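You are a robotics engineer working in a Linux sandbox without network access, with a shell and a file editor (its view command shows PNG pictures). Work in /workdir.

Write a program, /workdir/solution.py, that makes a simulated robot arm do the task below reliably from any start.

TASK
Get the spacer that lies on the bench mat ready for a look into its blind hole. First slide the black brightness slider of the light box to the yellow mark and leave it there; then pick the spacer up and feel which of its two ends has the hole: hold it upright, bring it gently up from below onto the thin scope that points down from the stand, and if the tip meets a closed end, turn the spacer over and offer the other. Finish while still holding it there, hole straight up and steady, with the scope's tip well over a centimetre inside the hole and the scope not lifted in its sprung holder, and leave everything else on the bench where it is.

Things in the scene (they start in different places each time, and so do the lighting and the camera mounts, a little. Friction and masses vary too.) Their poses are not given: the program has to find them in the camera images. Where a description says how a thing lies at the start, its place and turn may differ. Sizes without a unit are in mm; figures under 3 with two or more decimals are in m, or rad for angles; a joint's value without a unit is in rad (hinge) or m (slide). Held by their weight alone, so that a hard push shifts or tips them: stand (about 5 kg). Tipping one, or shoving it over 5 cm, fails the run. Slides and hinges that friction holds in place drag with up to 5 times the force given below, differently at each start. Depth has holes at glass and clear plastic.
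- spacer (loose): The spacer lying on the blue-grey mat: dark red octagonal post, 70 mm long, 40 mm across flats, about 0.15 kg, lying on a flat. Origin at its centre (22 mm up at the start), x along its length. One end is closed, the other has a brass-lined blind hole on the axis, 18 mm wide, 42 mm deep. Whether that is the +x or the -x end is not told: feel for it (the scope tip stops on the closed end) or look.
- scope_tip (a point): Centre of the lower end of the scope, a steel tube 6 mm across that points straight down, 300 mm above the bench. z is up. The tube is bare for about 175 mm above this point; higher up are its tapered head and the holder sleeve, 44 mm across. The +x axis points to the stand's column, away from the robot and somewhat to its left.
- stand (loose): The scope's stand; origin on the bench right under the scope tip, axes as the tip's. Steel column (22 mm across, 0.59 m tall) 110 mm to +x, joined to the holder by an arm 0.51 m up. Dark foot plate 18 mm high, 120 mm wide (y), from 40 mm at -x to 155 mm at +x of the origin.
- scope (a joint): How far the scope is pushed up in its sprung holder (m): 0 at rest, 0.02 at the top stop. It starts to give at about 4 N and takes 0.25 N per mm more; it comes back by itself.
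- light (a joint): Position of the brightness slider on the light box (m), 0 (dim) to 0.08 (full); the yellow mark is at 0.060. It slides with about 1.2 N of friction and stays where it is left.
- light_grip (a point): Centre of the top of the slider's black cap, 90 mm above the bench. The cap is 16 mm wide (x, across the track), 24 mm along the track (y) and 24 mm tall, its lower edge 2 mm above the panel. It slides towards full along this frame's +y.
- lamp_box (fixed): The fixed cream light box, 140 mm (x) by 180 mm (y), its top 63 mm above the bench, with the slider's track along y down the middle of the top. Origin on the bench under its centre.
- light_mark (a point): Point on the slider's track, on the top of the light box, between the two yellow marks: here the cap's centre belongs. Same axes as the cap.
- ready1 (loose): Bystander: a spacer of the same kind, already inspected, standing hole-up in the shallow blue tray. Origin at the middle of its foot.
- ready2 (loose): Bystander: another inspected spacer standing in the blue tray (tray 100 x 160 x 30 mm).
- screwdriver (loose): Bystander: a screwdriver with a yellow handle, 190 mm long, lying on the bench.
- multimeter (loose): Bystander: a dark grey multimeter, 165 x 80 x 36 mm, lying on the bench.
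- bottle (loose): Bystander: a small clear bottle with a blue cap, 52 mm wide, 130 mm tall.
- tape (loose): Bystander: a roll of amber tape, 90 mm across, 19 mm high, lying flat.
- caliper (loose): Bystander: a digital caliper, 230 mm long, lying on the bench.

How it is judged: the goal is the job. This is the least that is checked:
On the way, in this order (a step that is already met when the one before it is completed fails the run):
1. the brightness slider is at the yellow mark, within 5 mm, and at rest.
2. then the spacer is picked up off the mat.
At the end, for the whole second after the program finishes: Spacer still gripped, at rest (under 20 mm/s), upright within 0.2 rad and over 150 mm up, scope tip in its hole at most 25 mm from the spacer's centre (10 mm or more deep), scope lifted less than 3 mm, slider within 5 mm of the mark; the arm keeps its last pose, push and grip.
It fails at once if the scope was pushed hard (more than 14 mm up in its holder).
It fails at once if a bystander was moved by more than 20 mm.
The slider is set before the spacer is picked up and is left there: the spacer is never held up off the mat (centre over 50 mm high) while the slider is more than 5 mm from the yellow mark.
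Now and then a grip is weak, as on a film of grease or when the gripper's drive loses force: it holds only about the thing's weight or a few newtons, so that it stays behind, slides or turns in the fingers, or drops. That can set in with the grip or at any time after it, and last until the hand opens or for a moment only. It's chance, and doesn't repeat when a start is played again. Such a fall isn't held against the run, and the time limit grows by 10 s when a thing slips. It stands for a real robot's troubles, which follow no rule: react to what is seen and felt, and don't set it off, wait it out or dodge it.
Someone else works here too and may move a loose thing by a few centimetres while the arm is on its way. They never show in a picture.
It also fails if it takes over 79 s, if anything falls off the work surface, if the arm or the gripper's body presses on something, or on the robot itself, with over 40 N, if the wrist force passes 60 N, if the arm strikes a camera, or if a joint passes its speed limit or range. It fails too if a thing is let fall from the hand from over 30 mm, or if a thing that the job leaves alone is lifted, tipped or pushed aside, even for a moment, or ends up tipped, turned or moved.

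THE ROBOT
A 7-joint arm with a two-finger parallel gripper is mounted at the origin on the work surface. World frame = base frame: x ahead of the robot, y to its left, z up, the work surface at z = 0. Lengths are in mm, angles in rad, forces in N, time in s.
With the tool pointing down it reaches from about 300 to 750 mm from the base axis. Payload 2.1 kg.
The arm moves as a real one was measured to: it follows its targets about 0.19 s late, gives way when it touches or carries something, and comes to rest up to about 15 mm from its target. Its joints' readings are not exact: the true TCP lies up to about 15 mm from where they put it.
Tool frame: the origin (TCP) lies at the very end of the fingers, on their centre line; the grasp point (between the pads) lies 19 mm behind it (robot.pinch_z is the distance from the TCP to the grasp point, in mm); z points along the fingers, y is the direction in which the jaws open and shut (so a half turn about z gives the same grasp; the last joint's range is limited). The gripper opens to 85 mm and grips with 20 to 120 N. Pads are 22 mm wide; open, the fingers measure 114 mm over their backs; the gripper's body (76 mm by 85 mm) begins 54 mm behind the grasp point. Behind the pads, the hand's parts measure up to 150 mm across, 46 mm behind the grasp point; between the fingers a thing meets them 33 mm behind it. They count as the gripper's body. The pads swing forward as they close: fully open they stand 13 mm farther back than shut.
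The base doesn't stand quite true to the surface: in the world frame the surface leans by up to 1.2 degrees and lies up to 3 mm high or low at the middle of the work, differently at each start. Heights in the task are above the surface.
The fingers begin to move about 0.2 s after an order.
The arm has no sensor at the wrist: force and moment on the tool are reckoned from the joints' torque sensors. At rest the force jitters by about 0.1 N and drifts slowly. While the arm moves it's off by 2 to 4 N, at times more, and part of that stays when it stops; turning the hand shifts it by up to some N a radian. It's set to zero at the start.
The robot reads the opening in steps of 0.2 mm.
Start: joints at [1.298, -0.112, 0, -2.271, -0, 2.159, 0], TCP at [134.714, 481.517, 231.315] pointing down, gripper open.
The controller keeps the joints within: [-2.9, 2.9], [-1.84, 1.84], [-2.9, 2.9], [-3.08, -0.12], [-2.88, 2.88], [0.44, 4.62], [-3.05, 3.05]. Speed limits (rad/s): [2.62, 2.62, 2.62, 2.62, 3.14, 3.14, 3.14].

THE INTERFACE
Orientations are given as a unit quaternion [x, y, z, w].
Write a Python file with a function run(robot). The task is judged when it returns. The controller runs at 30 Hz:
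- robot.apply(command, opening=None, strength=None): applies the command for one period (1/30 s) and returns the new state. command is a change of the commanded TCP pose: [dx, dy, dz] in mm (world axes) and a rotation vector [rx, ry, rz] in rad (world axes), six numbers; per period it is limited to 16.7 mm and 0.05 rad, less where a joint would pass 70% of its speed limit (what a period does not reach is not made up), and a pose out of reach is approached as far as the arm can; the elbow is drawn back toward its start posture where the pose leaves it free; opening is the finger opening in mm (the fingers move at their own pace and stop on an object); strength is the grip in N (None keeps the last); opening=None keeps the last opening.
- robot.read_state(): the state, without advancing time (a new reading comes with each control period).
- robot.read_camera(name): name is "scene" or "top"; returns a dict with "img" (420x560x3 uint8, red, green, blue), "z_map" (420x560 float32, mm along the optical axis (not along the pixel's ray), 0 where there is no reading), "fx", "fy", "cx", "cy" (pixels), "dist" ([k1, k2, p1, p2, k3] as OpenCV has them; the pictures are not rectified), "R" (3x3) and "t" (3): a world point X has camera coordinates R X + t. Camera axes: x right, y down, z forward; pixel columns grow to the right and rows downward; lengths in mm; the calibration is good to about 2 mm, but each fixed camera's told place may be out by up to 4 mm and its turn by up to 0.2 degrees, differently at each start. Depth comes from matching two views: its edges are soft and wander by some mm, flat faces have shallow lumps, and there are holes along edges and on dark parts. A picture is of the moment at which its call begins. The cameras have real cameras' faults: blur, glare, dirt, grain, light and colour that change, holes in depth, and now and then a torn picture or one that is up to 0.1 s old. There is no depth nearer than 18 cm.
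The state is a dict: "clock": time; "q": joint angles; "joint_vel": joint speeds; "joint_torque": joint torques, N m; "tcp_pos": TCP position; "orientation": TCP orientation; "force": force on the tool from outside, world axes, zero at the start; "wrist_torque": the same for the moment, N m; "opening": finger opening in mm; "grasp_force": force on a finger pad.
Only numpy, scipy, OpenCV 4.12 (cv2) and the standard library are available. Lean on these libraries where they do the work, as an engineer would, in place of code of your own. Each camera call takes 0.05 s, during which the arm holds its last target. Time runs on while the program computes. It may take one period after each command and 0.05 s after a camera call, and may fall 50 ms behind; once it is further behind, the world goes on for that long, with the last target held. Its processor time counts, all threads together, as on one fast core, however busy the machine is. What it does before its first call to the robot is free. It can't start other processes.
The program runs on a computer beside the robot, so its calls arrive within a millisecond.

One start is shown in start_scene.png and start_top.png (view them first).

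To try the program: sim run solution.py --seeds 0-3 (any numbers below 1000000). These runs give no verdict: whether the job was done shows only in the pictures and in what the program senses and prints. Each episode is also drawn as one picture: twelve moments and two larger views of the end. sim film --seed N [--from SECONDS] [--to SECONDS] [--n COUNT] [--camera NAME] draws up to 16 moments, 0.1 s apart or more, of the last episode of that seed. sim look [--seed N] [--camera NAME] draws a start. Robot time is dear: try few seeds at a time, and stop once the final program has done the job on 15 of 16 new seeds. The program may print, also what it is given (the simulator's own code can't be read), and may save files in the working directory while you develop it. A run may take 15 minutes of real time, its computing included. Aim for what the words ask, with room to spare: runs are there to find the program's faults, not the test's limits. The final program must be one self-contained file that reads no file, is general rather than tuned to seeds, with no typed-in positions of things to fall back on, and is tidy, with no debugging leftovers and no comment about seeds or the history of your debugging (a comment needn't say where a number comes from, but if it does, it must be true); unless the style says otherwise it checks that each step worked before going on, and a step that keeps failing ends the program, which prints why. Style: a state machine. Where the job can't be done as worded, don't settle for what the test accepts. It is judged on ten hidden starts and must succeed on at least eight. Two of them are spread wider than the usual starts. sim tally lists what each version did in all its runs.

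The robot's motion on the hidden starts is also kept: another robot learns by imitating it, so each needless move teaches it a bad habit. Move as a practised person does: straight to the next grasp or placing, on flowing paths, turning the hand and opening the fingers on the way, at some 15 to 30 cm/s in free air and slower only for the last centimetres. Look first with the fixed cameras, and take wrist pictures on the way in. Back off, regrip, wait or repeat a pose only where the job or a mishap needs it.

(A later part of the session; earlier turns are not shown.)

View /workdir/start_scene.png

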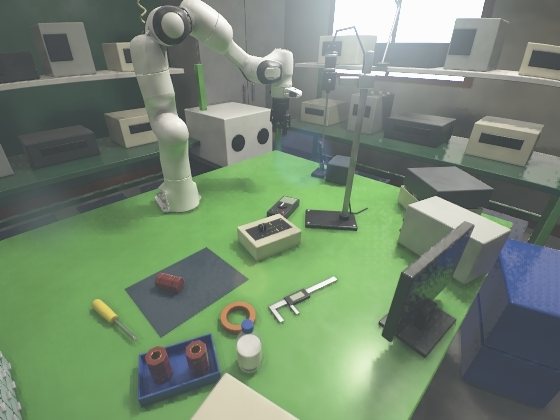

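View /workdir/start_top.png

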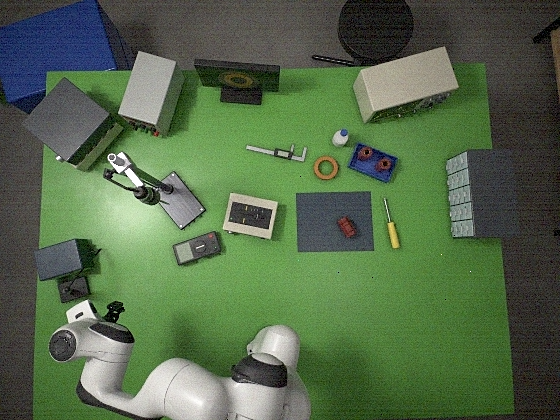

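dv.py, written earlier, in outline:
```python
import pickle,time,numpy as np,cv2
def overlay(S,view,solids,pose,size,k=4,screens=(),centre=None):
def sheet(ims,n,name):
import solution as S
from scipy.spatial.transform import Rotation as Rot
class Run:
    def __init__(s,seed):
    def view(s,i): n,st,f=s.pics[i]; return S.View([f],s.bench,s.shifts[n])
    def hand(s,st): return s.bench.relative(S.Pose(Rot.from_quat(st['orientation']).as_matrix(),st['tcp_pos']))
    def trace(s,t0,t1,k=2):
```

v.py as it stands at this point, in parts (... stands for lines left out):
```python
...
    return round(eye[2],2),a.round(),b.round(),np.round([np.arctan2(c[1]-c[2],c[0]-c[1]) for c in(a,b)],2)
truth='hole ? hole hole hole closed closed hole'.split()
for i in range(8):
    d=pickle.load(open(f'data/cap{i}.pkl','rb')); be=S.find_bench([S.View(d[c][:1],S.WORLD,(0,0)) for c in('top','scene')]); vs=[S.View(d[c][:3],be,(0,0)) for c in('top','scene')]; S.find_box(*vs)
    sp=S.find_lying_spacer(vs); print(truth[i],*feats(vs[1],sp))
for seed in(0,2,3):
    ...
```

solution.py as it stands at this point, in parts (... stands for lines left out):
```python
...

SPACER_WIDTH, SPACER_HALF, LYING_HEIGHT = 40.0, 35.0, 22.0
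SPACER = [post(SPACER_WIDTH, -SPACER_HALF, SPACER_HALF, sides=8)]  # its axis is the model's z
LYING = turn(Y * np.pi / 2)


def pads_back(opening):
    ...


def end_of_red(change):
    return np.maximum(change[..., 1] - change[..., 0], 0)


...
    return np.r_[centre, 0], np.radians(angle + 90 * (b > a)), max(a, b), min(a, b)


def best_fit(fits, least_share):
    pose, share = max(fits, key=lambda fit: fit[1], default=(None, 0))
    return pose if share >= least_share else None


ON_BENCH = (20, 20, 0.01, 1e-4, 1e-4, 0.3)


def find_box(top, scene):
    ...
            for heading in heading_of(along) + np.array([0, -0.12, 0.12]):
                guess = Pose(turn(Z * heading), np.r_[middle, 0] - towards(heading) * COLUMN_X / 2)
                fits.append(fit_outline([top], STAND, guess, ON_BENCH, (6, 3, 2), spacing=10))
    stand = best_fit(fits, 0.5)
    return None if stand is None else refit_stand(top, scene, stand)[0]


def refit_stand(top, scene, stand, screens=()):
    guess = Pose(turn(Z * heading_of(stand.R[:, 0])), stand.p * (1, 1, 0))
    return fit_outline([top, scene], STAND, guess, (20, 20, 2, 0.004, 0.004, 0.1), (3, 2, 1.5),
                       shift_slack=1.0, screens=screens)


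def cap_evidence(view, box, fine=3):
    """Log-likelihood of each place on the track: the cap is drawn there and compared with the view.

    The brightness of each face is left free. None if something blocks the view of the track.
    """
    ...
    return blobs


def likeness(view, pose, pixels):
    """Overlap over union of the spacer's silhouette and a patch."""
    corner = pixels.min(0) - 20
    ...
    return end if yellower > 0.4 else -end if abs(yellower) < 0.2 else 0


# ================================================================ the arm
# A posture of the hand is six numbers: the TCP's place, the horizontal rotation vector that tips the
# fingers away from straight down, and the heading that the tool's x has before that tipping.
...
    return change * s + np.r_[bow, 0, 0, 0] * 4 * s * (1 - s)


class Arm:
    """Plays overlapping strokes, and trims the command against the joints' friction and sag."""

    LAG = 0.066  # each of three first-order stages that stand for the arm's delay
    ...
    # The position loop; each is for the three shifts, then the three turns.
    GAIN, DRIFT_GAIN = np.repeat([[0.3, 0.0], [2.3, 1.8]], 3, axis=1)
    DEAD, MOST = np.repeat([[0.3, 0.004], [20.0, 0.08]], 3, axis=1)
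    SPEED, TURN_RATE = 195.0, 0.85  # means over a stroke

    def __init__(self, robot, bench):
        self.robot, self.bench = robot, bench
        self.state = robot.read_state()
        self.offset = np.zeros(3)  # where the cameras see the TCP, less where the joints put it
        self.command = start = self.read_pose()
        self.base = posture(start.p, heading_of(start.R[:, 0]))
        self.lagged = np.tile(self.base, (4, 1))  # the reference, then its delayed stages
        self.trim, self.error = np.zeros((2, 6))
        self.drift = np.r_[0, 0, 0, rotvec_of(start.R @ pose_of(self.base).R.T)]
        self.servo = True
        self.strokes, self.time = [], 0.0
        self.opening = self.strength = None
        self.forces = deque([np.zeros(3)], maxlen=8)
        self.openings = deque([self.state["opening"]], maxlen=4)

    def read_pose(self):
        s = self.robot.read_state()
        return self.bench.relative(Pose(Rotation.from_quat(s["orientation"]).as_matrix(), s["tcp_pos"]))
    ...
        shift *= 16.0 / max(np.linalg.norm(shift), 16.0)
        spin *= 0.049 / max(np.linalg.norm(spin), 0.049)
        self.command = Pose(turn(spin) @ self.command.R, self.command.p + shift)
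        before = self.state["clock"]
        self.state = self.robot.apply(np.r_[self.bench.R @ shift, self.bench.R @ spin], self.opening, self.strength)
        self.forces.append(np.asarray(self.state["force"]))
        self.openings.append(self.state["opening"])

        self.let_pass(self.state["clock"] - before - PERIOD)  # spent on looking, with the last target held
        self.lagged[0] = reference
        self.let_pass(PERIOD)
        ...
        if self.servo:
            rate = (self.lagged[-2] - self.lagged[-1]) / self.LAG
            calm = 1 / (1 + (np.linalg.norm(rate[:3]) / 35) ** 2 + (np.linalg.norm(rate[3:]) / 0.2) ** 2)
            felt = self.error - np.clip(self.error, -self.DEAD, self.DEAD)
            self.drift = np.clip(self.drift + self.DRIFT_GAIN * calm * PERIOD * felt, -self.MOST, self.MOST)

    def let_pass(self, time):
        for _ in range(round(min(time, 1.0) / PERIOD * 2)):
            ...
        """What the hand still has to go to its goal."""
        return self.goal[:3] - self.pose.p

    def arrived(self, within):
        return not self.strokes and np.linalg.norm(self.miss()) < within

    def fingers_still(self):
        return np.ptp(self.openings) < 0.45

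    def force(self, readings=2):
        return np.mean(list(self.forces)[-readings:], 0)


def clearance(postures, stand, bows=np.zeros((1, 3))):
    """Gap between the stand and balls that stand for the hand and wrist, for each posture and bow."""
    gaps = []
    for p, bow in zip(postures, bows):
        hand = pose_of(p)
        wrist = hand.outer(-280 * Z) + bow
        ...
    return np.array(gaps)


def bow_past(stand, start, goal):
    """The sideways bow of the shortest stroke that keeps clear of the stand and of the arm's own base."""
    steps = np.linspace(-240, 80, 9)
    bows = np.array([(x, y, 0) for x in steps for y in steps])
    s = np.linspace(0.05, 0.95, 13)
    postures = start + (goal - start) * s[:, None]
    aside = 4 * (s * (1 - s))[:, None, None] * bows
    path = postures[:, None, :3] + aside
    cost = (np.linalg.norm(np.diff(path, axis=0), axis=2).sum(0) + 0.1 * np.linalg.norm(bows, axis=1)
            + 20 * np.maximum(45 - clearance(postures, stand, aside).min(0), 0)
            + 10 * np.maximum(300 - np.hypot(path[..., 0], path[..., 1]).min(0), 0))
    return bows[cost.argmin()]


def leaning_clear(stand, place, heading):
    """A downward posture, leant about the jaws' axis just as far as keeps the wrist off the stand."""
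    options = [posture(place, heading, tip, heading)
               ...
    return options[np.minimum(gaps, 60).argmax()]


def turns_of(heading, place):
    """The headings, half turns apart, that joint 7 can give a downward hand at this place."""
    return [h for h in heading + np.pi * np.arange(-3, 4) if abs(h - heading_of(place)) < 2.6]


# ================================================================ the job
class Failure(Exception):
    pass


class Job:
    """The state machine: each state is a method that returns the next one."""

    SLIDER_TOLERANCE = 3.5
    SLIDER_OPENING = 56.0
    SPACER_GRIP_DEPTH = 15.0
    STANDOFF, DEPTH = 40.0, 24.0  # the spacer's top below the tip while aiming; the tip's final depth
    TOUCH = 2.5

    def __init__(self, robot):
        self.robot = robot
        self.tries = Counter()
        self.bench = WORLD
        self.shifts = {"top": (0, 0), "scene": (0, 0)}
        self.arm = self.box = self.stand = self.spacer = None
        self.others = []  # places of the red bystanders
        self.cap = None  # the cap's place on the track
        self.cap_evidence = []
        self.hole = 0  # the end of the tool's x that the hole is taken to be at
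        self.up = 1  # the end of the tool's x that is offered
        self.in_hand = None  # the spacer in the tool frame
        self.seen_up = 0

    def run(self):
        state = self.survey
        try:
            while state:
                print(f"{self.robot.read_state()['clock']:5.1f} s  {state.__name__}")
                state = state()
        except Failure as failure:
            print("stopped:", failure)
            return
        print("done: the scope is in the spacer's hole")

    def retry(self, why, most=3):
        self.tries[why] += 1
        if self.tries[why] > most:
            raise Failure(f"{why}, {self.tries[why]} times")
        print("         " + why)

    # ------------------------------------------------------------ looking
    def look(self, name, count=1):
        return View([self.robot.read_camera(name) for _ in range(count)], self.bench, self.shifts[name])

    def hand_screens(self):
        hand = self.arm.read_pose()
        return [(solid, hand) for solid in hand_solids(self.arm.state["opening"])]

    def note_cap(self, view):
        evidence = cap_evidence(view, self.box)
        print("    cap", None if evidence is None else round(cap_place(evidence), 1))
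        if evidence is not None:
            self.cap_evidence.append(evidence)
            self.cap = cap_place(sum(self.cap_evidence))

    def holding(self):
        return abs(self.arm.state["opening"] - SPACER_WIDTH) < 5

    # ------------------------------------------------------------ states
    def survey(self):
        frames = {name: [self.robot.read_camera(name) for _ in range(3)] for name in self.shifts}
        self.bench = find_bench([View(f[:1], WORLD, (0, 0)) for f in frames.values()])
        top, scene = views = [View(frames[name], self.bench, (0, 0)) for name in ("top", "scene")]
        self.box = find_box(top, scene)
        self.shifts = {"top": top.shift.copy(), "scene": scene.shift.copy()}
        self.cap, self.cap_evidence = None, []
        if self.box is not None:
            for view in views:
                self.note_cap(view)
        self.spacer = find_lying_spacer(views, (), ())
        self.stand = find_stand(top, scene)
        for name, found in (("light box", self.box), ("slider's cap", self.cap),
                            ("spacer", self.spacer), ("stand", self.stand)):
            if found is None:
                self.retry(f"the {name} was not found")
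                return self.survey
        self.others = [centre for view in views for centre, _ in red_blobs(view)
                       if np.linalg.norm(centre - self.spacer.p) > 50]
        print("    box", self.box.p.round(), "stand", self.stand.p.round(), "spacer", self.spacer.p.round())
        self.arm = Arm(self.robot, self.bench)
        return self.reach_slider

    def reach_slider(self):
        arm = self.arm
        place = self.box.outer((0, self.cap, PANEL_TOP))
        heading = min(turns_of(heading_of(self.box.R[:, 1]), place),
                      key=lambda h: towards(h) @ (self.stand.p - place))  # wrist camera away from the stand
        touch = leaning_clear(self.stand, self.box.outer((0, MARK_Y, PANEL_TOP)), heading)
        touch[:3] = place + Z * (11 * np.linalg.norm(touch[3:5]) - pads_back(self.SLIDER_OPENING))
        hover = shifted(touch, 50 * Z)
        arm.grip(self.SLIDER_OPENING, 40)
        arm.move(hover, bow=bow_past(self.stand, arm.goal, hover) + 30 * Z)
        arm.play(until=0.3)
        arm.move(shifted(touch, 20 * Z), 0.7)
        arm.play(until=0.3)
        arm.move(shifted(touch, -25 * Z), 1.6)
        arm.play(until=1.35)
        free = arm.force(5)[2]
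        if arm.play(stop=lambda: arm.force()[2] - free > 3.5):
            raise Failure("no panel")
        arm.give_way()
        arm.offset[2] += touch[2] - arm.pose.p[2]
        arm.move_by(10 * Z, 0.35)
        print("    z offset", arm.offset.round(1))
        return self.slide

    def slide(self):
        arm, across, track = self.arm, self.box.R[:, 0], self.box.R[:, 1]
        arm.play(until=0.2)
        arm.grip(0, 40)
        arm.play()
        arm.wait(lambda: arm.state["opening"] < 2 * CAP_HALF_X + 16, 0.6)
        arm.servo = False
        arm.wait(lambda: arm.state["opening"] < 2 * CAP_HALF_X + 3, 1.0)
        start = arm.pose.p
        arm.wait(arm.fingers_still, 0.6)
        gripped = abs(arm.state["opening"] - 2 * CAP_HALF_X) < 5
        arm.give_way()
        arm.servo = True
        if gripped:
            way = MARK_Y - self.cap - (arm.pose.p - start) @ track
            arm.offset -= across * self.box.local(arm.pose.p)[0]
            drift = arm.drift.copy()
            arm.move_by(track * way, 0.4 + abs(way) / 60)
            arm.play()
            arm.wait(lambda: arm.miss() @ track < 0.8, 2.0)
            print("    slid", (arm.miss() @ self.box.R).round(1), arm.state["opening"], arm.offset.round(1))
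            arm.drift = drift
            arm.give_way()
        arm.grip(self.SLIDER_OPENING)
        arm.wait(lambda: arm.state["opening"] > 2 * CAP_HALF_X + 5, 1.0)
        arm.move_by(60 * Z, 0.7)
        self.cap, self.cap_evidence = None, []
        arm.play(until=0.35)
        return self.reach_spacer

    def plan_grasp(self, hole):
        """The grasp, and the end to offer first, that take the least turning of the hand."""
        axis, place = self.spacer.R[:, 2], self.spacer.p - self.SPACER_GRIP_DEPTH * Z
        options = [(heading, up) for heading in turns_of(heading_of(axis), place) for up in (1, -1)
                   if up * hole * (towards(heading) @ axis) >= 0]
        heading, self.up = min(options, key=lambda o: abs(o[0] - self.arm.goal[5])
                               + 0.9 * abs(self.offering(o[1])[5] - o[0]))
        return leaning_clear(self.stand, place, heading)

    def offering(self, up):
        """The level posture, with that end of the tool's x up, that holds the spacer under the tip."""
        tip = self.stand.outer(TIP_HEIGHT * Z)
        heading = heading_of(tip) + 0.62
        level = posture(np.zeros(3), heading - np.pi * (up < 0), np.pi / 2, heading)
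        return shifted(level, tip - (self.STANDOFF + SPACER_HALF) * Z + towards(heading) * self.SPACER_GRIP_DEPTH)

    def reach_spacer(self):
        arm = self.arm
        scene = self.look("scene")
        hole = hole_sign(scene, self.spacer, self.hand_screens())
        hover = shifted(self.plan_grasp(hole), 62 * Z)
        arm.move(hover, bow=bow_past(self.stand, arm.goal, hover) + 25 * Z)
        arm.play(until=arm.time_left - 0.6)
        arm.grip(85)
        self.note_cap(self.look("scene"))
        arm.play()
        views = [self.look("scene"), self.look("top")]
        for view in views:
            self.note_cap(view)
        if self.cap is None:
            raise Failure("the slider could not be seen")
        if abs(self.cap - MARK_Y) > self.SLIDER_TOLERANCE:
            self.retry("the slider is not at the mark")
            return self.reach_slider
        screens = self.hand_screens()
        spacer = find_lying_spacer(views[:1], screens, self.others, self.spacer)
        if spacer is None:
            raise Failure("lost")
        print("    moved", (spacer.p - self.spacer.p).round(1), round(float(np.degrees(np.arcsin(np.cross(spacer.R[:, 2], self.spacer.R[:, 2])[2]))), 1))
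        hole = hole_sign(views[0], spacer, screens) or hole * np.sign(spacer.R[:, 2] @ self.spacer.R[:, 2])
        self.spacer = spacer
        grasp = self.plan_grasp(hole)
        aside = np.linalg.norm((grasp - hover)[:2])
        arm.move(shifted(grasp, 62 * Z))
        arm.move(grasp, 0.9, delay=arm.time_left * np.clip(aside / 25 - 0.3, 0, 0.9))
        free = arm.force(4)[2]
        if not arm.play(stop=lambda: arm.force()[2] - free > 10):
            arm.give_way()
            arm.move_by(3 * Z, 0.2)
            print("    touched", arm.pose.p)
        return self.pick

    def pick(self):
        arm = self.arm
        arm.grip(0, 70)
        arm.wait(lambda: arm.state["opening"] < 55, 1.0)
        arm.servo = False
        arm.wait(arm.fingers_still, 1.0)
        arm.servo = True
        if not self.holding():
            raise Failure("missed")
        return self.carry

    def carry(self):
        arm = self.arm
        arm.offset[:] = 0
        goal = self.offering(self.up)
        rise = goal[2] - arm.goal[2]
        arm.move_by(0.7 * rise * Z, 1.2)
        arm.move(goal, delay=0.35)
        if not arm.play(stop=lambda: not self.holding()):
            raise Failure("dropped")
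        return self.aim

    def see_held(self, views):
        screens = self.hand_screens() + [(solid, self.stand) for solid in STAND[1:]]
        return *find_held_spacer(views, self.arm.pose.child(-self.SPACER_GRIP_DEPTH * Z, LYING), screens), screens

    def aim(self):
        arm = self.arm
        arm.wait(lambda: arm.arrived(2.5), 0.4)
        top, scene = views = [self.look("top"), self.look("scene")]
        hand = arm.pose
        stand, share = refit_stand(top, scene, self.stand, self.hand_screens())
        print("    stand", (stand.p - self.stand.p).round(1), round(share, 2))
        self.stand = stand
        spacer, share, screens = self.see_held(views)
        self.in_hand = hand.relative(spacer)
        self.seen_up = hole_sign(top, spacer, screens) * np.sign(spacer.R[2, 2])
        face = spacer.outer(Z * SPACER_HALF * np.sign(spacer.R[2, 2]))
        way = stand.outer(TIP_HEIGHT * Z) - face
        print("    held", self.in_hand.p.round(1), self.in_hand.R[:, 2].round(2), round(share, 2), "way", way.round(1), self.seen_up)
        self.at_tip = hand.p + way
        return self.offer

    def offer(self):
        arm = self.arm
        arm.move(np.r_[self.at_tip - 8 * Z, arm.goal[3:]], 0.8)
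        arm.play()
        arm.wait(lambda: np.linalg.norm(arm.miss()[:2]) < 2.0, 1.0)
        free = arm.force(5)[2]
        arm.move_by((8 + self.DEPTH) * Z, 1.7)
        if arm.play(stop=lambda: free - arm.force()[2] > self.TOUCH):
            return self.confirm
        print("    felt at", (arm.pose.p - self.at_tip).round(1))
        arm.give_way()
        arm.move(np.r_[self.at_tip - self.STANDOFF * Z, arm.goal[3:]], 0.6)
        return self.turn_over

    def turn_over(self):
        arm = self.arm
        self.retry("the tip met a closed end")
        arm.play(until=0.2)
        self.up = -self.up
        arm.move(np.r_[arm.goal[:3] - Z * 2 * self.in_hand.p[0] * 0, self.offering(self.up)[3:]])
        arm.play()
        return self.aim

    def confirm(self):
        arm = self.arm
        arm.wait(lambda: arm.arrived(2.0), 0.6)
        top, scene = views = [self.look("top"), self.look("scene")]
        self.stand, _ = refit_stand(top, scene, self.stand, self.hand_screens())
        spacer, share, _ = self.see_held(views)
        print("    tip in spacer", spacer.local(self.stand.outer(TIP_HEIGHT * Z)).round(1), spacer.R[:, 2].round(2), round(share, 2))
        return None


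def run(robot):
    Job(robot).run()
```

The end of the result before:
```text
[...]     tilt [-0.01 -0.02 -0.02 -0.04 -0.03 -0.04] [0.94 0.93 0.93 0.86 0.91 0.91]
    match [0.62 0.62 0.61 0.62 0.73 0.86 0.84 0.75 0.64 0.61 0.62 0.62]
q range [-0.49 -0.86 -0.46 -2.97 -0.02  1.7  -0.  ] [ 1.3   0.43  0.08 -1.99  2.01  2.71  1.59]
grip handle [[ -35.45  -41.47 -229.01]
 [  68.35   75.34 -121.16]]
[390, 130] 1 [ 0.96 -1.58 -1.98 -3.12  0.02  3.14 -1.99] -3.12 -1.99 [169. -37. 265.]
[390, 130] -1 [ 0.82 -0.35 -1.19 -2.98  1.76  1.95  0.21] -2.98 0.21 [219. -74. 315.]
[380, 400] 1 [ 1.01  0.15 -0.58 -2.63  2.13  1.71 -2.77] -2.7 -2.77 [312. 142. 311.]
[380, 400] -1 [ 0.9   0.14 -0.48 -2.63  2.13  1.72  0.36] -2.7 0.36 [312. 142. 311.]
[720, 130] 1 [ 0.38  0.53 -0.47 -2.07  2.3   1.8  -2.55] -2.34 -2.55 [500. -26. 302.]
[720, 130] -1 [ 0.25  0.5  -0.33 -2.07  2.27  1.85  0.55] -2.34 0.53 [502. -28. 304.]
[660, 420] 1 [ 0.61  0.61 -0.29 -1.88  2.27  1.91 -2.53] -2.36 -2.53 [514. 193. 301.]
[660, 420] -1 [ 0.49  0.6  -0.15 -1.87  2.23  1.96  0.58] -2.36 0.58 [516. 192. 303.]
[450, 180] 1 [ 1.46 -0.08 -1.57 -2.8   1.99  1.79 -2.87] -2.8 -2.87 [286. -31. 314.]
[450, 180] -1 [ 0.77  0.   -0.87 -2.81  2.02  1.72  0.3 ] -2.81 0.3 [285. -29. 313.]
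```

```bash
cd /workdir; python3 - <<'E'
s=open('solution.py').read()
def rep(a,b,new):
    global s
    i=s.index(a); j=s.index(b,i) if b else len(s); s=s[:i]+new+s[j:]
s=s.replace("return np.maximum(change[..., 1] - change[..., 0], 0)","return 1.8 * np.maximum(change[..., 1] - change[..., 0], 0)")
s=s.replace('''def best_fit(fits, least_share):
    pose, share = max(fits, key=lambda fit: fit[1], default=(None, 0))
    return pose if share >= least_share else None


ON_BENCH = (20, 20, 0.01, 1e-4, 1e-4, 0.3)
''','''def best_fit(fits, least_share):
    pose, share = max(fits, key=lambda fit: fit[1], default=(None, 0))
    return pose if share >= least_share else None


ON_BENCH = (20, 20, 0.01, 1e-4, 1e-4, 0.3)  # slack of a thing that stands flat on the bench
''')
rep('    stand = best_fit(fits, 0.5)','def cap_evidence','''    stand = best_fit(fits, 0.5)
    return None if stand is None else refit_stand(top, scene, stand)


def refit_stand(top, scene, stand, screens=()):
    """The stand close to a known pose. Shifts the two views so that they agree on it."""
    guess = Pose(turn(Z * heading_of(stand.R[:, 0])), stand.p * (1, 1, 0))
    fit = fit_outline([top, scene], STAND, guess, (20, 20, 2, 0.004, 0.004, 0.1), (3, 2, 1.5),
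                      shift_slack=1.0, screens=screens)
    return best_fit([fit], 0.6)


''')
rep('def likeness','# ================================================================ the arm','''def drawn_spacer(view, pose, corner, size):
    """The spacer's silhouette in a patch of the view."""
    hull = cv2.convexHull(np.round((view.project(pose.outer(SPACER[0].corners)) - corner) * 16).astype(np.int32))
    return cv2.fillConvexPoly(np.zeros(size[::-1], np.uint8), hull, 1, shift=4)


def likeness(view, pose, pixels):
    """Overlap over union of the spacer's silhouette and a patch."""
    corner = pixels.min(0) - 20
    drawn = drawn_spacer(view, pose, corner, np.ptp(pixels, axis=0) + 41)
    shared = np.count_nonzero(drawn[tuple((pixels - corner).T[::-1])])
    return shared / (np.count_nonzero(drawn) + len(pixels) - shared)


def fit_spacer(views, guess, slack, reaches, screens):
    return fit_outline(views, SPACER, guess, slack, reaches, screens=screens, strength=end_of_red, spacing=4.0)


def stands(spacer):
    return abs(spacer.R[2, 2]) > 0.7


def fit_loose_spacer(views, guess, screens):
    slack = (15, 15, 1, 1e-3, 1e-3, 1e-3) if stands(guess) else (1, 15, 15, 0.3, 1e-3, 1e-3)
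    return fit_spacer(views, guess, slack, (4, 2, 1.5), screens)


def loose_spacers(views, screens=(), others=()):
    """Fits (pose, share) of the spacers that lie or stand about, but for those at the other places."""
    fits = []
    for view in views:
        for centre, pixels in red_blobs(view):
            if any(np.linalg.norm((centre - place)[:2]) < 40 for place in others):
                continue
            on_mat = centre + (centre - view.eye) * (LYING_HEIGHT - centre[2]) / (centre - view.eye)[2]
            lying_at = on_mat if abs(centre[2] - LYING_HEIGHT) < 11 else centre
            guesses = [Pose(turn(Z * a) @ LYING, lying_at) for a in np.arange(12) * np.pi / 12]
            guesses.append(Pose(np.eye(3), centre))
            guess = max(guesses, key=lambda pose: likeness(view, pose, pixels))
            fits.append(fit_loose_spacer(views, guess, screens))
    return fits


def red_match(view, pose, places):
    """How well red fills the spacer's silhouette, and not its surroundings, with it at each of the places."""
    half, size = 44, (89, 89)
    corner = np.round(view.project(pose.p)[0]) - half
    body = drawn_spacer(view, pose, corner, size)
    template = body - 0.6 * (cv2.dilate(body, np.ones((7, 7), np.uint8)) - body)
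    patch = cv2.getRectSubPix(view.img, size, tuple(corner + half))
    red = np.clip(redness(cv2.blur(patch, (3, 3))) / 0.1, 0, 1)
    match = cv2.filter2D(red, -1, template[20:-20, 20:-20], borderType=cv2.BORDER_CONSTANT) / body.sum()
    return ndimage.map_coordinates(match, (view.project(places) - corner).T[::-1], order=1)


def find_held_spacer(top, scene, expected, screens):
    """The spacer in a level hand. It may have slid, or turned about the jaws' axis (the model's y)."""
    views, steps = [top, scene], np.arange(-30, 31, 5.0)
    places = expected.outer(np.stack(np.meshgrid(steps, steps[3:-3], steps), -1).reshape(-1, 3))

    def fit_turned(angle):
        guess = expected.child(R=turn(Y * angle))
        guess = Pose(guess.R, places[sum(red_match(view, guess, places) for view in views).argmax()])
        return fit_spacer(views, guess, (6, 6, 6, 0.01, 0.02, 0.02), (3, 2, 1.5), screens)

    def turn_seen(spacer):  # only the side view tells it well
        spacer, share = fit_spacer([scene], spacer, (3, 3, 3, 0.01, 0.3, 0.01), (3, 2, 1.5), screens)
        axis = expected.R.T @ spacer.R[:, 2]
        return np.arctan(axis[0] / axis[2]), share

    straight, share = fit_turned(0.0)
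    angle, side_share = turn_seen(straight)
    if abs(angle) < ALLOWED_TURN and share > 0.6 and side_share > 0.65:
        return straight
    fits = [fit_turned(a) for a in (angle, -1.2, -0.8, -0.4, 0.4, 0.8, 1.2, np.pi / 2)]
    best = best_fit(fits + [(straight, share)], 0.5)
    return best if best is None else best_fit([fit_turned(turn_seen(best)[0])], 0.5)


def hole_sign(view, spacer, screens=()):
    """+1 or -1 if the view shows that the hole is at that end of the model's z, else 0.

    Looked into, the hole is darker than the face round it. Seen aslant, its brass is yellower than
    the spacer's side.
    """
    eye = unit(spacer.local(view.eye))
    if abs(eye[2]) < 0.2:
        return 0
    end, head_on = np.sign(eye[2]), abs(eye[2]) > 0.85
    ring = np.array([towards(a) for a in np.arange(12) * np.pi / 6])
    middle = np.r_[3 * ring, 6 * ring] + Z * end * SPACER_HALF
    if head_on:
        body = np.r_[15 * ring, 17 * ring] + Z * end * SPACER_HALF
    else:
        body = np.concatenate([20 * ring[ring @ unit(eye * (1, 1, 0)) > 0.4] + Z * z for z in range(-28, 29, 8)])
    colours = []
    for points in (spacer.outer(middle), spacer.outer(body)):
        points = points[~screened(view, points, screens)]
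        if len(points) < 8:
            return 0
        colours.append(view.colours(view.project(points)).mean(0))
    r, g, b = np.transpose(colours)
    if head_on:
        return end if r[0] < 0.7 * r[1] else -end if r[0] > 0.85 * r[1] else 0
    hue = np.arctan2(g - b, r - g)
    return end if hue[0] > hue[1] + 0.18 else -end if hue[0] < hue[1] + 0.08 else 0


''')
s=s.replace("LYING = turn(Y * np.pi / 2)\n","LYING = turn(Y * np.pi / 2)  # lays the model's z along x\nALLOWED_TURN = 0.13  # of the spacer in the fingers\n")
# ---- arm
s=s.replace('''class Arm:
''','''class Dropped(Exception):
    """The fingers have shut on nothing while they should hold the spacer."""


class Arm:
''')
s=s.replace("# where the cameras see the TCP, less where the joints put it","# where the TCP is among the things, less where the joints put it")
s=s.replace("        self.servo = True\n        self.strokes","        self.servo, self.dragging, self.loaded = True, False, False\n        self.strokes")
s=s.replace("195.0, 0.85","195.0, 0.88")
s=s.replace('''            felt = self.error - np.clip(self.error, -self.DEAD, self.DEAD)
            self.drift = np.clip(self.drift + self.DRIFT_GAIN * calm * PERIOD * felt, -self.MOST, self.MOST)
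''','''            gain = self.DRIFT_GAIN * (1.0 if self.dragging else calm)
            felt = self.error - np.clip(self.error, -self.DEAD, self.DEAD)
            self.drift = np.clip(self.drift + gain * PERIOD * felt, -self.MOST, self.MOST)
        if self.loaded and self.state["opening"] < SPACER_WIDTH - 8:
            self.loaded = False
            raise Dropped
''')
s=s.replace('''        self.openings = deque([self.state["opening"]], maxlen=4)
''','''        self.openings = deque([self.state["opening"]], maxlen=4)
        self.speed = 0.0
''').replace('''        before = self.state["clock"]
''','''        before = self.state
''').replace('''        self.let_pass(self.state["clock"] - before - PERIOD)  #''','''        elapsed = max(self.state["clock"] - before["clock"], PERIOD)
        self.speed = np.linalg.norm(np.subtract(self.state["tcp_pos"], before["tcp_pos"])) / elapsed
        self.let_pass(elapsed - PERIOD)  #''')
rep('    def arrived','    def fingers_still','''    def settle(self, patience=0.8):
        self.wait(lambda: not self.strokes and self.speed < 10, self.time_left + patience)

''')
s=s.replace('''        return np.mean(list(self.forces)[-readings:], 0)
''','''        return np.mean(list(self.forces)[-readings:], 0)

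    def feel(self, direction, threshold):
        """A test for a force against the direction of travel, beyond what is read now."""
        free = self.force(6)
        return lambda: (free - self.force()) @ direction > threshold
''')
rep('def clearance','def bow_past','''def clearance(stand, posture, shifts=np.zeros(3)):
    """Gap between the stand and balls that stand for the hand and wrist, for each shift of the posture."""
    hand = pose_of(posture)
    wrist = hand.outer(-280 * Z) + shifts
    out = unit(wrist * (1, 1, 0))
    left = np.cross(Z, out)
    centres = np.array([hand.outer(-20 * Z) + shifts, hand.outer(-75 * Z) + shifts,
                        hand.outer((40, 40, -175)) + shifts, hand.outer(-185 * Z) + shifts, wrist,
                        hand.outer(-340 * Z) + shifts, wrist - 88 * out + 70 * left,
                        wrist - 200 * out + 55 * left + 90 * Z])
    radii = np.array([45, 65, 45, 50, 55, 50, 60, 65])
    gaps = []
    for x, low, thickness in ((0, TIP_HEIGHT, 3), (0, 475, 22), (COLUMN_X, 0, 25)):
        off = centres - stand.outer(X * x)
        off[..., 2] -= np.clip(off[..., 2], low, 650)
        gaps.append(np.min(np.linalg.norm(off, axis=-1).T - radii, -1) - thickness)
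    return np.min(gaps, 0)


''')
s=s.replace('''    cost = (np.linalg.norm(np.diff(path, axis=0), axis=2).sum(0) + 0.1 * np.linalg.norm(bows, axis=1)
            + 20 * np.maximum(45 - clearance(postures, stand, aside).min(0), 0)
''','''    gaps = np.array([clearance(stand, *step) for step in zip(postures, aside)])
    cost = (np.linalg.norm(np.diff(path, axis=0), axis=2).sum(0) + 0.1 * np.linalg.norm(bows, axis=1)
            + 10 * np.maximum(55 - gaps, 0).sum(0)
''').replace('''    steps = np.linspace(-240, 80, 9)
''','''    steps = np.arange(-240, 81, 40) * min(np.linalg.norm((goal - start)[:2]) / 300, 1)
''')
rep('def leaning_clear','def turns_of','''def first_clear(stand, postures, gap):
    """The first of the postures that keeps this gap to the stand, or else the one with the widest."""
    return postures[np.argmax([min(clearance(stand, p), gap) for p in postures])]


def leans(place, heading):
    """Downward postures, leant ever more about the jaws' axis."""
    return [posture(place, heading, tip / 10, heading) for tip in sorted(range(-7, 8), key=abs)]


''')
rep('class Failure',None,'''class Failure(Exception):
    """A step keeps failing."""


class Job:
    """The state machine: each state is a method that returns the next state."""

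    SAG = np.array([-8.0, 5.0, -8.0])  # usual offset of a downward hand: away from the base, round it, upward
    SLIDER_OPENING, SLIDER_TOLERANCE = 64.0, 3.5
    GRIP_DEPTH = 15.0  # of the spacer's axis behind the TCP
    HOVER = 62.0  # of the hand above its grasp on the spacer
    STANDOFF = 36.0  # of the spacer below the tip while aiming
    DEPTH, LEAST_DEPTH = 24.0, 17.0  # of the tip in the hole

    def __init__(self, robot):
        self.robot, self.arm = robot, None
        self.tries = Counter()
        self.bench, self.shifts = WORLD, {"top": (0, 0), "scene": (0, 0)}
        self.box = self.stand = self.spacer = None
        self.home = None  # where the spacer lay on the mat
        self.others = []  # places of the spacers in the tray
        self.hand_offset = None  # Arm.offset of a downward hand
        self.cap, self.cap_evidence = None, []  # the cap's place on the track
        self.hole = np.zeros(3)  # from the loose spacer's centre towards its hole, if that was seen
        self.up = 1  # the end of the tool's x that is offered
        self.in_hand = None  # the spacer in the tool frame
        self.top_end = 0  # as seen from above: +1 the hole, -1 closed, 0 not sure
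        self.at_tip = None  # the TCP's place when the middle of the spacer's top is at the tip

    def run(self):
        state = self.survey
        try:
            while state:
                print(f"{self.robot.read_state()['clock']:5.1f} s  {state.__name__}")
                try:
                    state = state()
                except Dropped:
                    self.retry("the spacer slipped out of the fingers")
                    state = self.back_off
        except Failure as failure:
            print("stopped:", failure)

    def retry(self, why, most=3):
        self.tries[why] += 1
        if self.tries[why] > most:
            raise Failure(f"{why}, {self.tries[why]} times")
        print("         " + why)
        return self.tries[why]

    # ------------------------------------------------------------ looking
    def look(self, name):
        return View([self.robot.read_camera(name)], self.bench, self.shifts[name])

    def screens(self):
        """The hand's solids, which hide what lies behind them."""
        hand = self.arm.read_pose()
        return [(solid, hand) for solid in hand_solids(self.arm.state["opening"])]

    def note_cap(self, view):
        evidence = cap_evidence(view, self.box)
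        if evidence is not None:
            self.cap_evidence.append(evidence)
            self.cap = cap_place(sum(self.cap_evidence))

    def note_hole(self, scene, screens=()):
        sign = hole_sign(scene, self.spacer, screens) or np.sign(self.hole @ self.spacer.R[:, 2])
        self.hole = sign * self.spacer.R[:, 2]

    def follow_spacer(self, scene):
        """Look again for the loose spacer. Returns how far it has moved, or None if it isn't seen."""
        screens, last = self.screens(), self.spacer
        fits = [fit_loose_spacer([scene], last, screens)]
        if fits[0][1] < 0.75:
            fits += loose_spacers([scene], screens, self.others)
        spacer = best_fit(fits, 0.55)
        if spacer is None:
            return None
        self.spacer = spacer
        self.note_hole(scene, screens)
        return np.linalg.norm(spacer.p - last.p) + SPACER_HALF * np.linalg.norm(np.cross(spacer.R[:, 2], last.R[:, 2]))

    def sight_tip(self):
        """Measure the held spacer against the stand. Returns the way from its top to the tip, or None."""
        top = self.look("top")
        hand, screens = self.arm.pose, self.screens()
        scene = self.look("scene")
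        stand = refit_stand(top, scene, self.stand, screens)
        if stand is None:
            top.shift, scene.shift = np.array([self.shifts["top"], self.shifts["scene"]], float)
            stand = find_stand(top, scene)
        if stand is None:
            return None
        self.stand = stand
        screens += [(solid, stand) for solid in STAND[1:]]
        spacer = find_held_spacer(top, scene, hand.child(-self.GRIP_DEPTH * Z, LYING), screens)
        if spacer is None:
            return None
        upward = np.sign(spacer.R[2, 2])
        way = stand.outer(TIP_HEIGHT * Z) - spacer.outer(upward * SPACER_HALF * Z)
        self.in_hand, self.at_tip = hand.relative(spacer), hand.p + way
        self.top_end = hole_sign(top, spacer, screens) * upward
        return way

    def turn_in_hand(self):
        axis = self.in_hand.R[:, 2]
        return np.arctan2(axis[2] * np.copysign(1, axis[0]), abs(axis[0]))

    def badly_held(self):
        return abs(self.turn_in_hand()) > ALLOWED_TURN or abs(self.in_hand.p[0]) > 22

    # ------------------------------------------------------------ planning
    def offering(self, up):
        """The level posture, with that end of the tool's x up, that holds the spacer under the tip."""
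        tip = self.stand.outer(TIP_HEIGHT * Z)
        aslant = np.interp(np.hypot(*tip[:2]), (390, 570), (1.2, 0.62))  # keeps the wrist off the base
        heading = heading_of(tip) + aslant
        place = tip - (self.STANDOFF + SPACER_HALF) * Z + towards(heading) * self.GRIP_DEPTH
        return posture(place, heading - np.pi * (up < 0), np.pi / 2, heading)

    def plan_grasp(self):
        """The grasp on the loose spacer and the posture above it.

        Also picks the end to offer first: the hole's if that was seen, else the one that takes less turning.
        """
        centre, axis = self.spacer.p, self.spacer.R[:, 2]
        if stands(self.spacer):
            options = [posture(centre + 15 * Z, h - np.pi * (h > heading_of(centre) + 1.4), 0.8, h)
                       for h in heading_of(centre) + np.array([1.2, 0.9, 1.5, 0.6, 1.8, 0.3, 0.0, -0.4, -0.8])]
        else:
            ways = [(heading, up) for heading in turns_of(heading_of(axis), centre) for up in (1, -1)
                    if up * towards(heading) @ self.hole >= 0]
            now = self.arm.goal[5]
            heading, self.up = min(ways, key=lambda w: abs(w[0] - now) + 0.9 * abs(self.offering(w[1])[5] - w[0]))
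            options = leans(centre, heading)
            options += [p + posture(np.zeros(3), 0, side, heading + np.pi / 2)
                        for side in (0.2, -0.2) for p in options]
        grasp = first_clear(self.stand, options, 35)
        along = pose_of(grasp).R[:, 2]
        grasp = shifted(grasp, along * self.GRIP_DEPTH * along[2] ** 2)
        return grasp, shifted(grasp, -along * self.HOVER)

    def travel(self, goal, rise=30):
        """Start an arched stroke that keeps clear of the stand."""
        start = self.arm.goal
        rise *= min(np.linalg.norm((goal - start)[:2]) / 200, 1)
        self.arm.move(goal, bow=bow_past(self.stand, start, goal) + rise * Z)

    def lower_from_tip(self):
        self.arm.give_way()
        self.arm.move_by(Z * min(self.offering(self.up)[2] - self.arm.goal[2], 0), 0.8)

    def leave_scope(self):
        """If the hand is at the scope, start it down and back from there."""
        arm = self.arm
        if arm.goal[2] > 180 and np.linalg.norm((arm.goal[:3] - self.stand.p)[:2]) < 100:
            self.lower_from_tip()
            arm.play(until=0.25)
            arm.move_by(-110 * arm.pose.R[:, 2] * (1, 1, 0))

    # ------------------------------------------------------------ the slider
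    def survey(self):
        frames = [[self.robot.read_camera(name) for _ in range(3)] for name in ("top", "scene")]
        self.bench = find_bench([View(f[:1], WORLD, (0, 0)) for f in frames])
        top, scene = views = [View(f, self.bench, (0, 0)) for f in frames]
        self.box = find_box(top, scene)
        self.shifts = {"top": top.shift.copy(), "scene": scene.shift.copy()}
        self.cap, self.cap_evidence = None, []
        if self.box is not None:
            self.note_cap(top)
            self.note_cap(scene)
        spacers = loose_spacers(views)
        self.spacer = best_fit([(pose, share) for pose, share in spacers if pose.p[2] < LYING_HEIGHT + 7], 0.6)
        if self.spacer is not None:
            self.note_hole(scene)
        self.stand = find_stand(top, scene)
        for name, found in (("light box", self.box), ("slider's cap", self.cap),
                            ("spacer", self.spacer), ("stand", self.stand)):
            if found is None:
                self.retry(f"the {name} was not found")
                return self.survey
        self.home = self.spacer.p
        self.others = [pose.p for pose, _ in spacers if LYING_HEIGHT + 7 <= pose.p[2]]
        self.hand_offset = turn(Z * heading_of(self.box.p)) @ self.SAG
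        self.arm = Arm(self.robot, self.bench)
        return self.reach_slider

    def reach_slider(self):
        """Come down astride the cap until the fingers just touch the panel, which tells their height."""
        arm = self.arm
        arm.offset = self.hand_offset
        opening = 85.0 if self.tries["a finger landed on the cap"] else self.SLIDER_OPENING
        along = (0, 13, -13, 0)[self.tries["the fingers missed the cap"]]
        place = self.box.outer((0, self.cap + along, PANEL_TOP))
        heading = min(turns_of(heading_of(self.box.R[:, 1]), place),
                      key=lambda h: towards(h) @ (self.stand.p - place))  # the wrist's handle away from the stand
        touch = first_clear(self.stand, leans(self.box.outer((0, MARK_Y, PANEL_TOP)), heading), 60)
        touch[:3] = place + Z * (11 * np.linalg.norm(touch[3:5]) - pads_back(opening))
        arm.grip(opening, 40)
        self.travel(shifted(touch, 55 * Z))
        arm.play(until=0.5)
        arm.move(shifted(touch, 16 * Z), 0.9)
        arm.move(shifted(touch, -22 * Z), 2.0, delay=0.45)
        arm.play(until=1.9)
        touched = not arm.play(stop=arm.feel(-Z, 4.0))
        arm.give_way()
        above = arm.pose.p[2] - touch[2]
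        if touched and above < 16:
            self.hand_offset[2] -= above
            arm.move_by((9 + pads_back(opening)) * Z, 0.5)
            return self.grip_cap
        if touched:
            self.retry("a finger landed on the cap", 2)
        else:
            self.retry("the fingers did not reach the panel", 2)
            self.hand_offset[2] -= above
        return self.lift_from_slider

    def grip_cap(self):
        arm = self.arm
        arm.play(until=0.25)
        arm.grip(0, 40)
        arm.play()
        arm.wait(lambda: arm.state["opening"] < 2 * CAP_HALF_X + 20, 0.8)
        arm.servo = False  # let the cap centre the hand
        arm.wait(lambda: arm.state["opening"] < 2 * CAP_HALF_X + 3, 1.0)
        start = arm.pose.p
        arm.wait(arm.fingers_still, 0.6)
        arm.give_way()
        arm.servo = True
        if abs(arm.state["opening"] - 2 * CAP_HALF_X) > 5:
            self.retry("the fingers missed the cap")
            return self.lift_from_slider
        self.cap += (arm.pose.p - start) @ self.box.R[:, 1]
        self.hand_offset -= self.box.R[:, 0] * self.box.local(arm.pose.p)[0]
        return self.slide

    def slide(self):
        arm, way = self.arm, MARK_Y - self.cap
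        ahead = self.box.R[:, 1] * np.sign(way)
        unloaded, arm.dragging = arm.drift.copy(), True
        arm.move_by(ahead * (abs(way) + 1.5), 0.45 + abs(way) / 55)
        arm.wait(lambda: arm.miss() @ ahead < 1.7 or arm.state["opening"] < CAP_HALF_X, arm.time_left + 2.0)
        arrived = arm.miss() @ ahead < 3 and arm.state["opening"] > CAP_HALF_X
        arm.drift, arm.dragging = unloaded, False
        arm.give_way()
        if not arrived:
            self.retry("the cap did not come along")
            return self.lift_from_slider
        self.let_go_of_cap()
        arm.play(until=0.35)
        return self.reach_spacer

    def let_go_of_cap(self):
        arm = self.arm
        arm.grip(max(arm.state["opening"], self.SLIDER_OPENING))
        arm.wait(lambda: arm.state["opening"] > 2 * CAP_HALF_X + 4, 1.0)
        arm.move_by(55 * Z, 0.7)
        self.cap, self.cap_evidence = None, []

    def lift_from_slider(self):
        """After a mishap at the slider: see where the cap is now."""
        self.let_go_of_cap()
        self.arm.settle()
        for _ in range(2):
            self.note_cap(self.look("scene"))
        return self.search if self.cap is None else self.reach_slider if self.slider_off() else self.reach_spacer

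    def slider_off(self, margin=0.0):
        return self.cap is not None and abs(self.cap - MARK_Y) > self.SLIDER_TOLERANCE + margin

    # ------------------------------------------------------------ the spacer
    def reach_spacer(self):
        """Head for the spacer, checking on the way where it and the slider are."""
        arm = self.arm
        arm.offset = self.hand_offset
        self.travel(self.plan_grasp()[1], rise=25)
        arm.play(until=max(arm.time_left - 0.55, 0.75))
        arm.grip(85)
        self.note_cap(self.look("scene"))
        if not self.slider_off(margin=4.0):
            arm.play(until=0.75)
            self.note_cap(self.look("top"))
            arm.play(until=0.5)
            scene = self.look("scene")
            self.note_cap(scene)
            self.follow_spacer(scene)
        if self.cap is None:
            self.retry("the slider could not be seen")
            return self.search
        if self.slider_off():
            self.retry("the slider is not at the mark")
            arm.halt()
            return self.reach_slider
        return self.descend

    def descend(self):
        arm = self.arm
        grasp, hover = self.plan_grasp()
        arm.move(hover)
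        arm.play(until=0.3)
        arm.wait(lambda: arm.state["opening"] > 70, 1.0)
        arm.move(grasp, 1.2)
        arm.play(until=0.85)
        moved = self.follow_spacer(self.look("scene"))
        if moved is None:
            self.retry("the spacer was lost from sight")
            arm.halt()
            arm.move(hover)
            return self.search
        if moved > 9:
            self.retry("the spacer has moved")
            arm.halt()
            return self.descend
        if not arm.play(stop=arm.feel(-Z, 7.0)):
            arm.give_way()
            if arm.pose.p[2] > grasp[2] + 10:
                self.retry("the fingers met something above the grasp")
                arm.move(hover)
                return self.search
        return self.pick

    def pick(self):
        arm = self.arm
        arm.grip(0, 70)
        arm.wait(lambda: arm.state["opening"] < SPACER_WIDTH + 20, 1.0)
        arm.servo = False
        arm.wait(arm.fingers_still, 1.5)
        arm.servo = True
        if abs(arm.state["opening"] - SPACER_WIDTH) > 4.5:
            self.retry("the grip on the spacer failed")
            arm.grip(85)
            arm.wait(lambda: arm.state["opening"] > 70, 1.2)
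            arm.move_by(-self.HOVER * arm.pose.R[:, 2])
            return self.search
        arm.loaded = True
        self.in_hand = arm.pose.relative(self.spacer)
        if np.linalg.norm(arm.goal[3:5]) < 0.05:
            return self.carry
        arm.move_by(-self.HOVER * arm.pose.R[:, 2] * (1, 1, 0) + 50 * Z)
        arm.play(until=0.3)
        return self.put_back

    def carry(self):
        arm = self.arm
        arm.offset = np.zeros(3)
        goal = self.offering(self.up)
        arm.move_by(0.7 * (goal[2] - arm.goal[2]) * Z, 1.25)
        arm.move(goal, delay=0.35, bow=20 * towards(heading_of(goal[:3] + self.spacer.p)))
        return self.aim

    # ------------------------------------------------------------ the scope
    def aim(self):
        self.arm.settle(0.5)
        if self.sight_tip() is None:
            return self.lost_sight(self.aim)
        if self.badly_held():
            self.retry("the spacer has shifted in the fingers")
            return self.put_back
        return self.offer

    def lost_sight(self, state):
        if self.retry("the spacer was not seen under the scope", 5) % 2:
            return state
        if best_fit(loose_spacers([self.look("top"), self.look("scene")], self.screens(), self.others), 0.7) is None:
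            return state
        self.arm.loaded = False
        return self.back_off

    def offer(self):
        """Bring the spacer up onto the scope, feeling for the tip."""
        arm = self.arm
        miss = self.tries["the tip missed the hole"]
        at_tip = self.at_tip + 3.5 * towards(2.1 * miss) * (miss > 1)
        near = np.r_[at_tip[:2], max(at_tip[2] - 8, arm.goal[2]), arm.goal[3:]]
        home = np.r_[at_tip + Z * (9 if self.top_end < 0 else self.DEPTH), arm.goal[3:]]
        slowly = 0.5 + (home[2] - near[2]) / 23
        arm.move(near, 0.3 + np.linalg.norm((near - arm.goal)[:3]) / 40)
        arm.move(home, slowly, delay=max(arm.time_left - 0.3, 0))
        free = arm.play(until=slowly - 0.45, stop=arm.feel(Z, 4.5))
        if free and np.linalg.norm(arm.miss()[:2]) > 3:
            arm.halt()
            arm.move(np.r_[at_tip[:2], arm.goal[2:]], 0.3)
            arm.wait(lambda: np.linalg.norm(arm.miss()[:2]) < 2, 1.5)
            arm.move(home, slowly)
        touch = arm.feel(Z, 2.6)
        if free and arm.play(stop=touch) and not arm.wait(touch, 0.2):
            return self.confirm
        if self.top_end >= 0 and arm.pose.p[2] > at_tip[2] + 7:  # a rub inside the hole
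            arm.give_way()
            arm.move_by(-3 * Z, 0.3)
            return self.confirm
        return self.stopped

    def stopped(self):
        """The tip did not go in: turn the spacer over, unless its hole was plainly on top."""
        self.lower_from_tip()
        if self.top_end > 0 and self.retry("the tip missed the hole", 5) % 3:
            return self.aim
        self.retry("the tip met a closed end", 4)
        return self.turn_over

    def turn_over(self):
        arm = self.arm
        arm.play(until=0.55)
        self.up = -self.up
        arm.move(np.r_[arm.goal[:5], arm.goal[5] + np.pi * self.up])
        return self.aim

    def confirm(self):
        arm, before, top_end = self.arm, self.in_hand, self.top_end
        arm.settle()
        way = self.sight_tip()
        if way is None:
            return self.lost_sight(self.confirm)
        if self.badly_held():
            self.retry("the spacer has shifted in the fingers")
            return self.put_back
        depth, aside = -way[2], np.linalg.norm(way[:2])
        if depth < 4 or aside > 7:
            self.top_end = top_end
            return self.stopped
        self.top_end = 1
        if depth < self.LEAST_DEPTH or abs(self.in_hand.p[0] - before.p[0]) > 4.5:
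            self.retry("the tip is not steadily deep in the hole", 4)
            return self.offer
        arm.step()
        print(f"done: the tip is {depth:.0f} mm deep in the hole and {aside:.1f} mm off its axis; "
              f"the slider is {self.cap - MARK_Y:+.1f} mm from the mark")
        return None

    # ------------------------------------------------------------ after a slip
    def put_back(self):
        """Set a badly held spacer down on the mat, to take it afresh."""
        arm = self.arm
        self.leave_scope()
        arm.play(until=0.4)
        arm.offset = self.hand_offset
        tip, height = self.turn_in_hand(), LYING_HEIGHT
        if abs(tip) > 0.95:  # too far turned to be laid down
            tip, height = tip - np.copysign(np.pi / 2, tip), LYING_HEIGHT + SPACER_HALF - SPACER_WIDTH / 2
        heading = heading_of(self.home) + 1.6 - np.pi * (tip < 0)  # the fingers lean to the left
        if abs(tip) < 0.3:
            heading = min(turns_of(heading, self.home), key=lambda h: abs(h - arm.goal[5]))
        place = posture(np.r_[self.home[:2], height], heading, tip, heading)
        place = shifted(place, -pose_of(place).R @ (self.in_hand.p * (1, 0, 1)))
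        self.travel(shifted(place, 45 * Z), rise=60)
        arm.play(until=0.1)
        arm.move(shifted(place, 15 * Z), 0.7)
        arm.move(shifted(place, -25 * Z), 2.0, delay=0.4)
        arm.play(until=2.0)
        if arm.play(stop=arm.feel(-Z, 4.0)):
            raise Failure("the mat was not felt under the spacer")
        arm.give_way()
        arm.loaded = False
        arm.grip(85)
        arm.wait(lambda: arm.state["opening"] > 65, 1.5)
        arm.move_by(-self.HOVER * arm.pose.R[:, 2] + 30 * abs(tip) * Z)
        self.hole = np.zeros(3)
        return self.search

    def back_off(self):
        """The spacer has left the fingers: stop, open them, and get clear of where it may be."""
        arm = self.arm
        arm.halt()
        arm.grip(85)
        self.leave_scope()
        low = self.spacer.p[2] - self.GRIP_DEPTH + self.HOVER - self.hand_offset[2] - arm.goal[2]
        if low > 0:
            arm.move_by(low * Z)
        else:
            self.hole = np.zeros(3)
        return self.search

    def search(self):
        """Find the loose spacer, at rest, and the slider; draw the arm back if it is in the way."""
        arm, last = self.arm, None
        arm.settle(0.3)
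        self.cap_evidence = []
        for _ in range(12):
            views = [self.look("top"), self.look("scene")]
            spacer = best_fit(loose_spacers(views, self.screens(), self.others), 0.6)
            spacer = spacer or best_fit(loose_spacers(views[1:], self.screens(), self.others), 0.6)
            if spacer is None and last is None:
                break
            if spacer is not None and last is not None and np.linalg.norm(spacer.p - last.p) < 3:
                for view in views:
                    self.note_cap(view)
                if self.cap is None:
                    break
                self.spacer = spacer
                self.note_hole(views[1], self.screens())
                return self.reach_slider if self.slider_off(margin=1.5) else self.reach_spacer
            last = spacer
            arm.wait(lambda: False, 0.1)
        attempt = self.retry("the spacer or the slider is out of sight", 3)
        bearing = heading_of(self.home) - 0.7 * (attempt % 2) + 0.2
        self.travel(posture(330 * towards(bearing) + 220 * Z, np.clip(arm.goal[5], bearing - 2, bearing + 2)))
        return self.search


def run(robot):
    Job(robot).run()
''')
open('solution.py','w').write(s)
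E
python3 - <<'E'
s=open('/workdir/rec.py').read()
s=s.replace("def run(robot):","""_st=Job.sight_tip
def _sight(self):
    w=_st(self)
    if w is not None: print('      way',w.round(1),'in hand',self.in_hand.p.round(1),'turn %.2f'%self.turn_in_hand(),'top',self.top_end,'off',self.hand_offset.round(1))
    return w
Job.sight_tip=_sight
def run(robot):""")
open('/workdir/rec.py','w').write(s)
E
cat > v.py <<'E'
from dv import *
class Fake:
    def __init__(s,d): s.d=d;s.n={'top':0,'scene':0}
    def read_state(s): return s.d['state']
    def read_camera(s,n): s.n[n]+=1; return s.d[n][s.n[n]%4]
for i in range(8):
    d=pickle.load(open(f'data/cap{i}.pkl','rb')); j=S.Job(Fake(d)); t=time.time(); print(j.survey().__name__,round(j.cap,1),np.round(j.others).tolist(),j.hole,round(time.time()-t,2))
    print('   ',j.follow_spacer(j.look('scene')),j.plan_grasp()[0],j.up)
for seed in(0,2,3):
    r=Run(seed)
    for i,(n,st,f) in enumerate(r.pics):
        if st['clock']>13.5 and n=='top':
            vs=[r.view(i),r.view(i+1)]; h=r.hand(st); scr=[(s,h) for s in S.hand_solids(40)]+[(s,r.stand) for s in S.STAND[1:]]
            S.refit_stand(*vs,r.stand,scr[:4]); t=time.time(); sp=S.find_held_spacer(*vs,h.child(-15*S.Z,S.LYING),scr); print(seed,h.local(sp.p),h.R.T@sp.R[:,2],S.hole_sign(vs[0],sp,scr)*np.sign(sp.R[2,2]),time.time()-t)
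r=Run(1); print(S.fit_loose_spacer([r.view(8)],S.Pose(S.turn(S.Z*1.4)@S.LYING,np.array([507,-218,21.])),[])[1])
E
python3 v.py
```

```text
reach_slider -14.1 [[683.0, -365.0, 38.0], [682.0, -454.0, 35.0], [590.0, 22.0, 55.0], [681.0, -364.0, 34.0], [682.0, -454.0, 36.0]] [ 0.  0. -0.] 0.17
    1.417172726585675 [ 443.25 -289.3     5.57    0.      0.      1.  ] 1
reach_slider -30.0 [[680.0, -325.0, 36.0], [662.0, -404.0, 33.0], [679.0, -324.0, 35.0], [664.0, -405.0, 36.0]] [ 0.  0. -0.] 0.12
    1.422876570857766 [ 444.28 -311.27    7.04    0.      0.      1.23] 1
reach_slider -21.0 [[650.0, -321.0, 37.0], [638.0, -406.0, 36.0], [660.0, -328.0, 52.0], [650.0, -412.0, 51.0]] [-0.16 -0.99  0.  ] 0.12
    1.6163318608942936 [ 506.41 -218.97    5.86    0.      0.      1.39] -1
reach_slider -20.1 [[658.0, -341.0, 36.0], [649.0, -429.0, 37.0], [659.0, -341.0, 43.0], [651.0, -429.0, 43.0]] [ 0.  0. -0.] 0.11
    2.6633297441086956 [ 374.72 -227.47    6.46    0.      0.      0.96] 1
reach_slider -9.0 [[683.0, -420.0, 38.0], [672.0, -341.0, 37.0], [673.0, -341.0, 40.0], [685.0, -421.0, 44.0]] [ 0.7  -0.71  0.  ] 0.13
    2.0303119754077694 [ 397.25 -221.42    7.24    0.      0.     -0.77] 1
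reach_slider -15.0 [[714.0, -404.0, 35.0], [687.0, -324.0, 51.0], [710.0, -400.0, 59.0]] [-0.4   0.92 -0.  ] 0.12
    2.2431588925035166 [ 499.5  -198.9     6.55    0.      0.      1.94] 1
reach_slider -38.0 [[678.0, -406.0, 36.0], [655.0, -327.0, 36.0], [657.0, -327.0, 39.0], [679.0, -407.0, 43.0]] [-0.13  0.99 -0.  ] 0.13
    2.484150545732063 [ 411.28 -252.24    6.99    0.      0.      1.71] 1
reach_slider -12.0 [[678.0, -368.0, 40.0], [661.0, -286.0, 40.0], [661.0, -286.0, 39.0], [678.0, -367.0, 44.0]] [ 0.2  -0.98  0.  ] 0.11
    0.9189092941344104 [ 415.36 -334.24    8.41    0.      0.      1.77] -1
0 [ -2.23  -2.25 -22.41] [ 1.    0.   -0.09] 1.0 0.09117889404296875
0 [ -1.63  -1.83 -20.58] [ 1.    0.   -0.01] 1.0 0.011090755462646484
2 [  5.37  -0.84 -19.  ] [ 0.97 -0.   -0.22] -1.0 0.08981895446777344
2 [  4.65   1.7  -14.9 ] [ 1. -0.  0.] 1.0 0.012976408004760742
2 [  3.9    1.64 -15.04] [ 1.   -0.   -0.01] 1.0 0.012560367584228516
3 [  2.8    1.13 -12.01] [ 1.    0.   -0.01] 1.0 0.01174473762512207
3 [  3.43   0.75 -13.06] [ 1.   -0.   -0.01] 1.0 0.01118016242980957
0.6666666666666666
```

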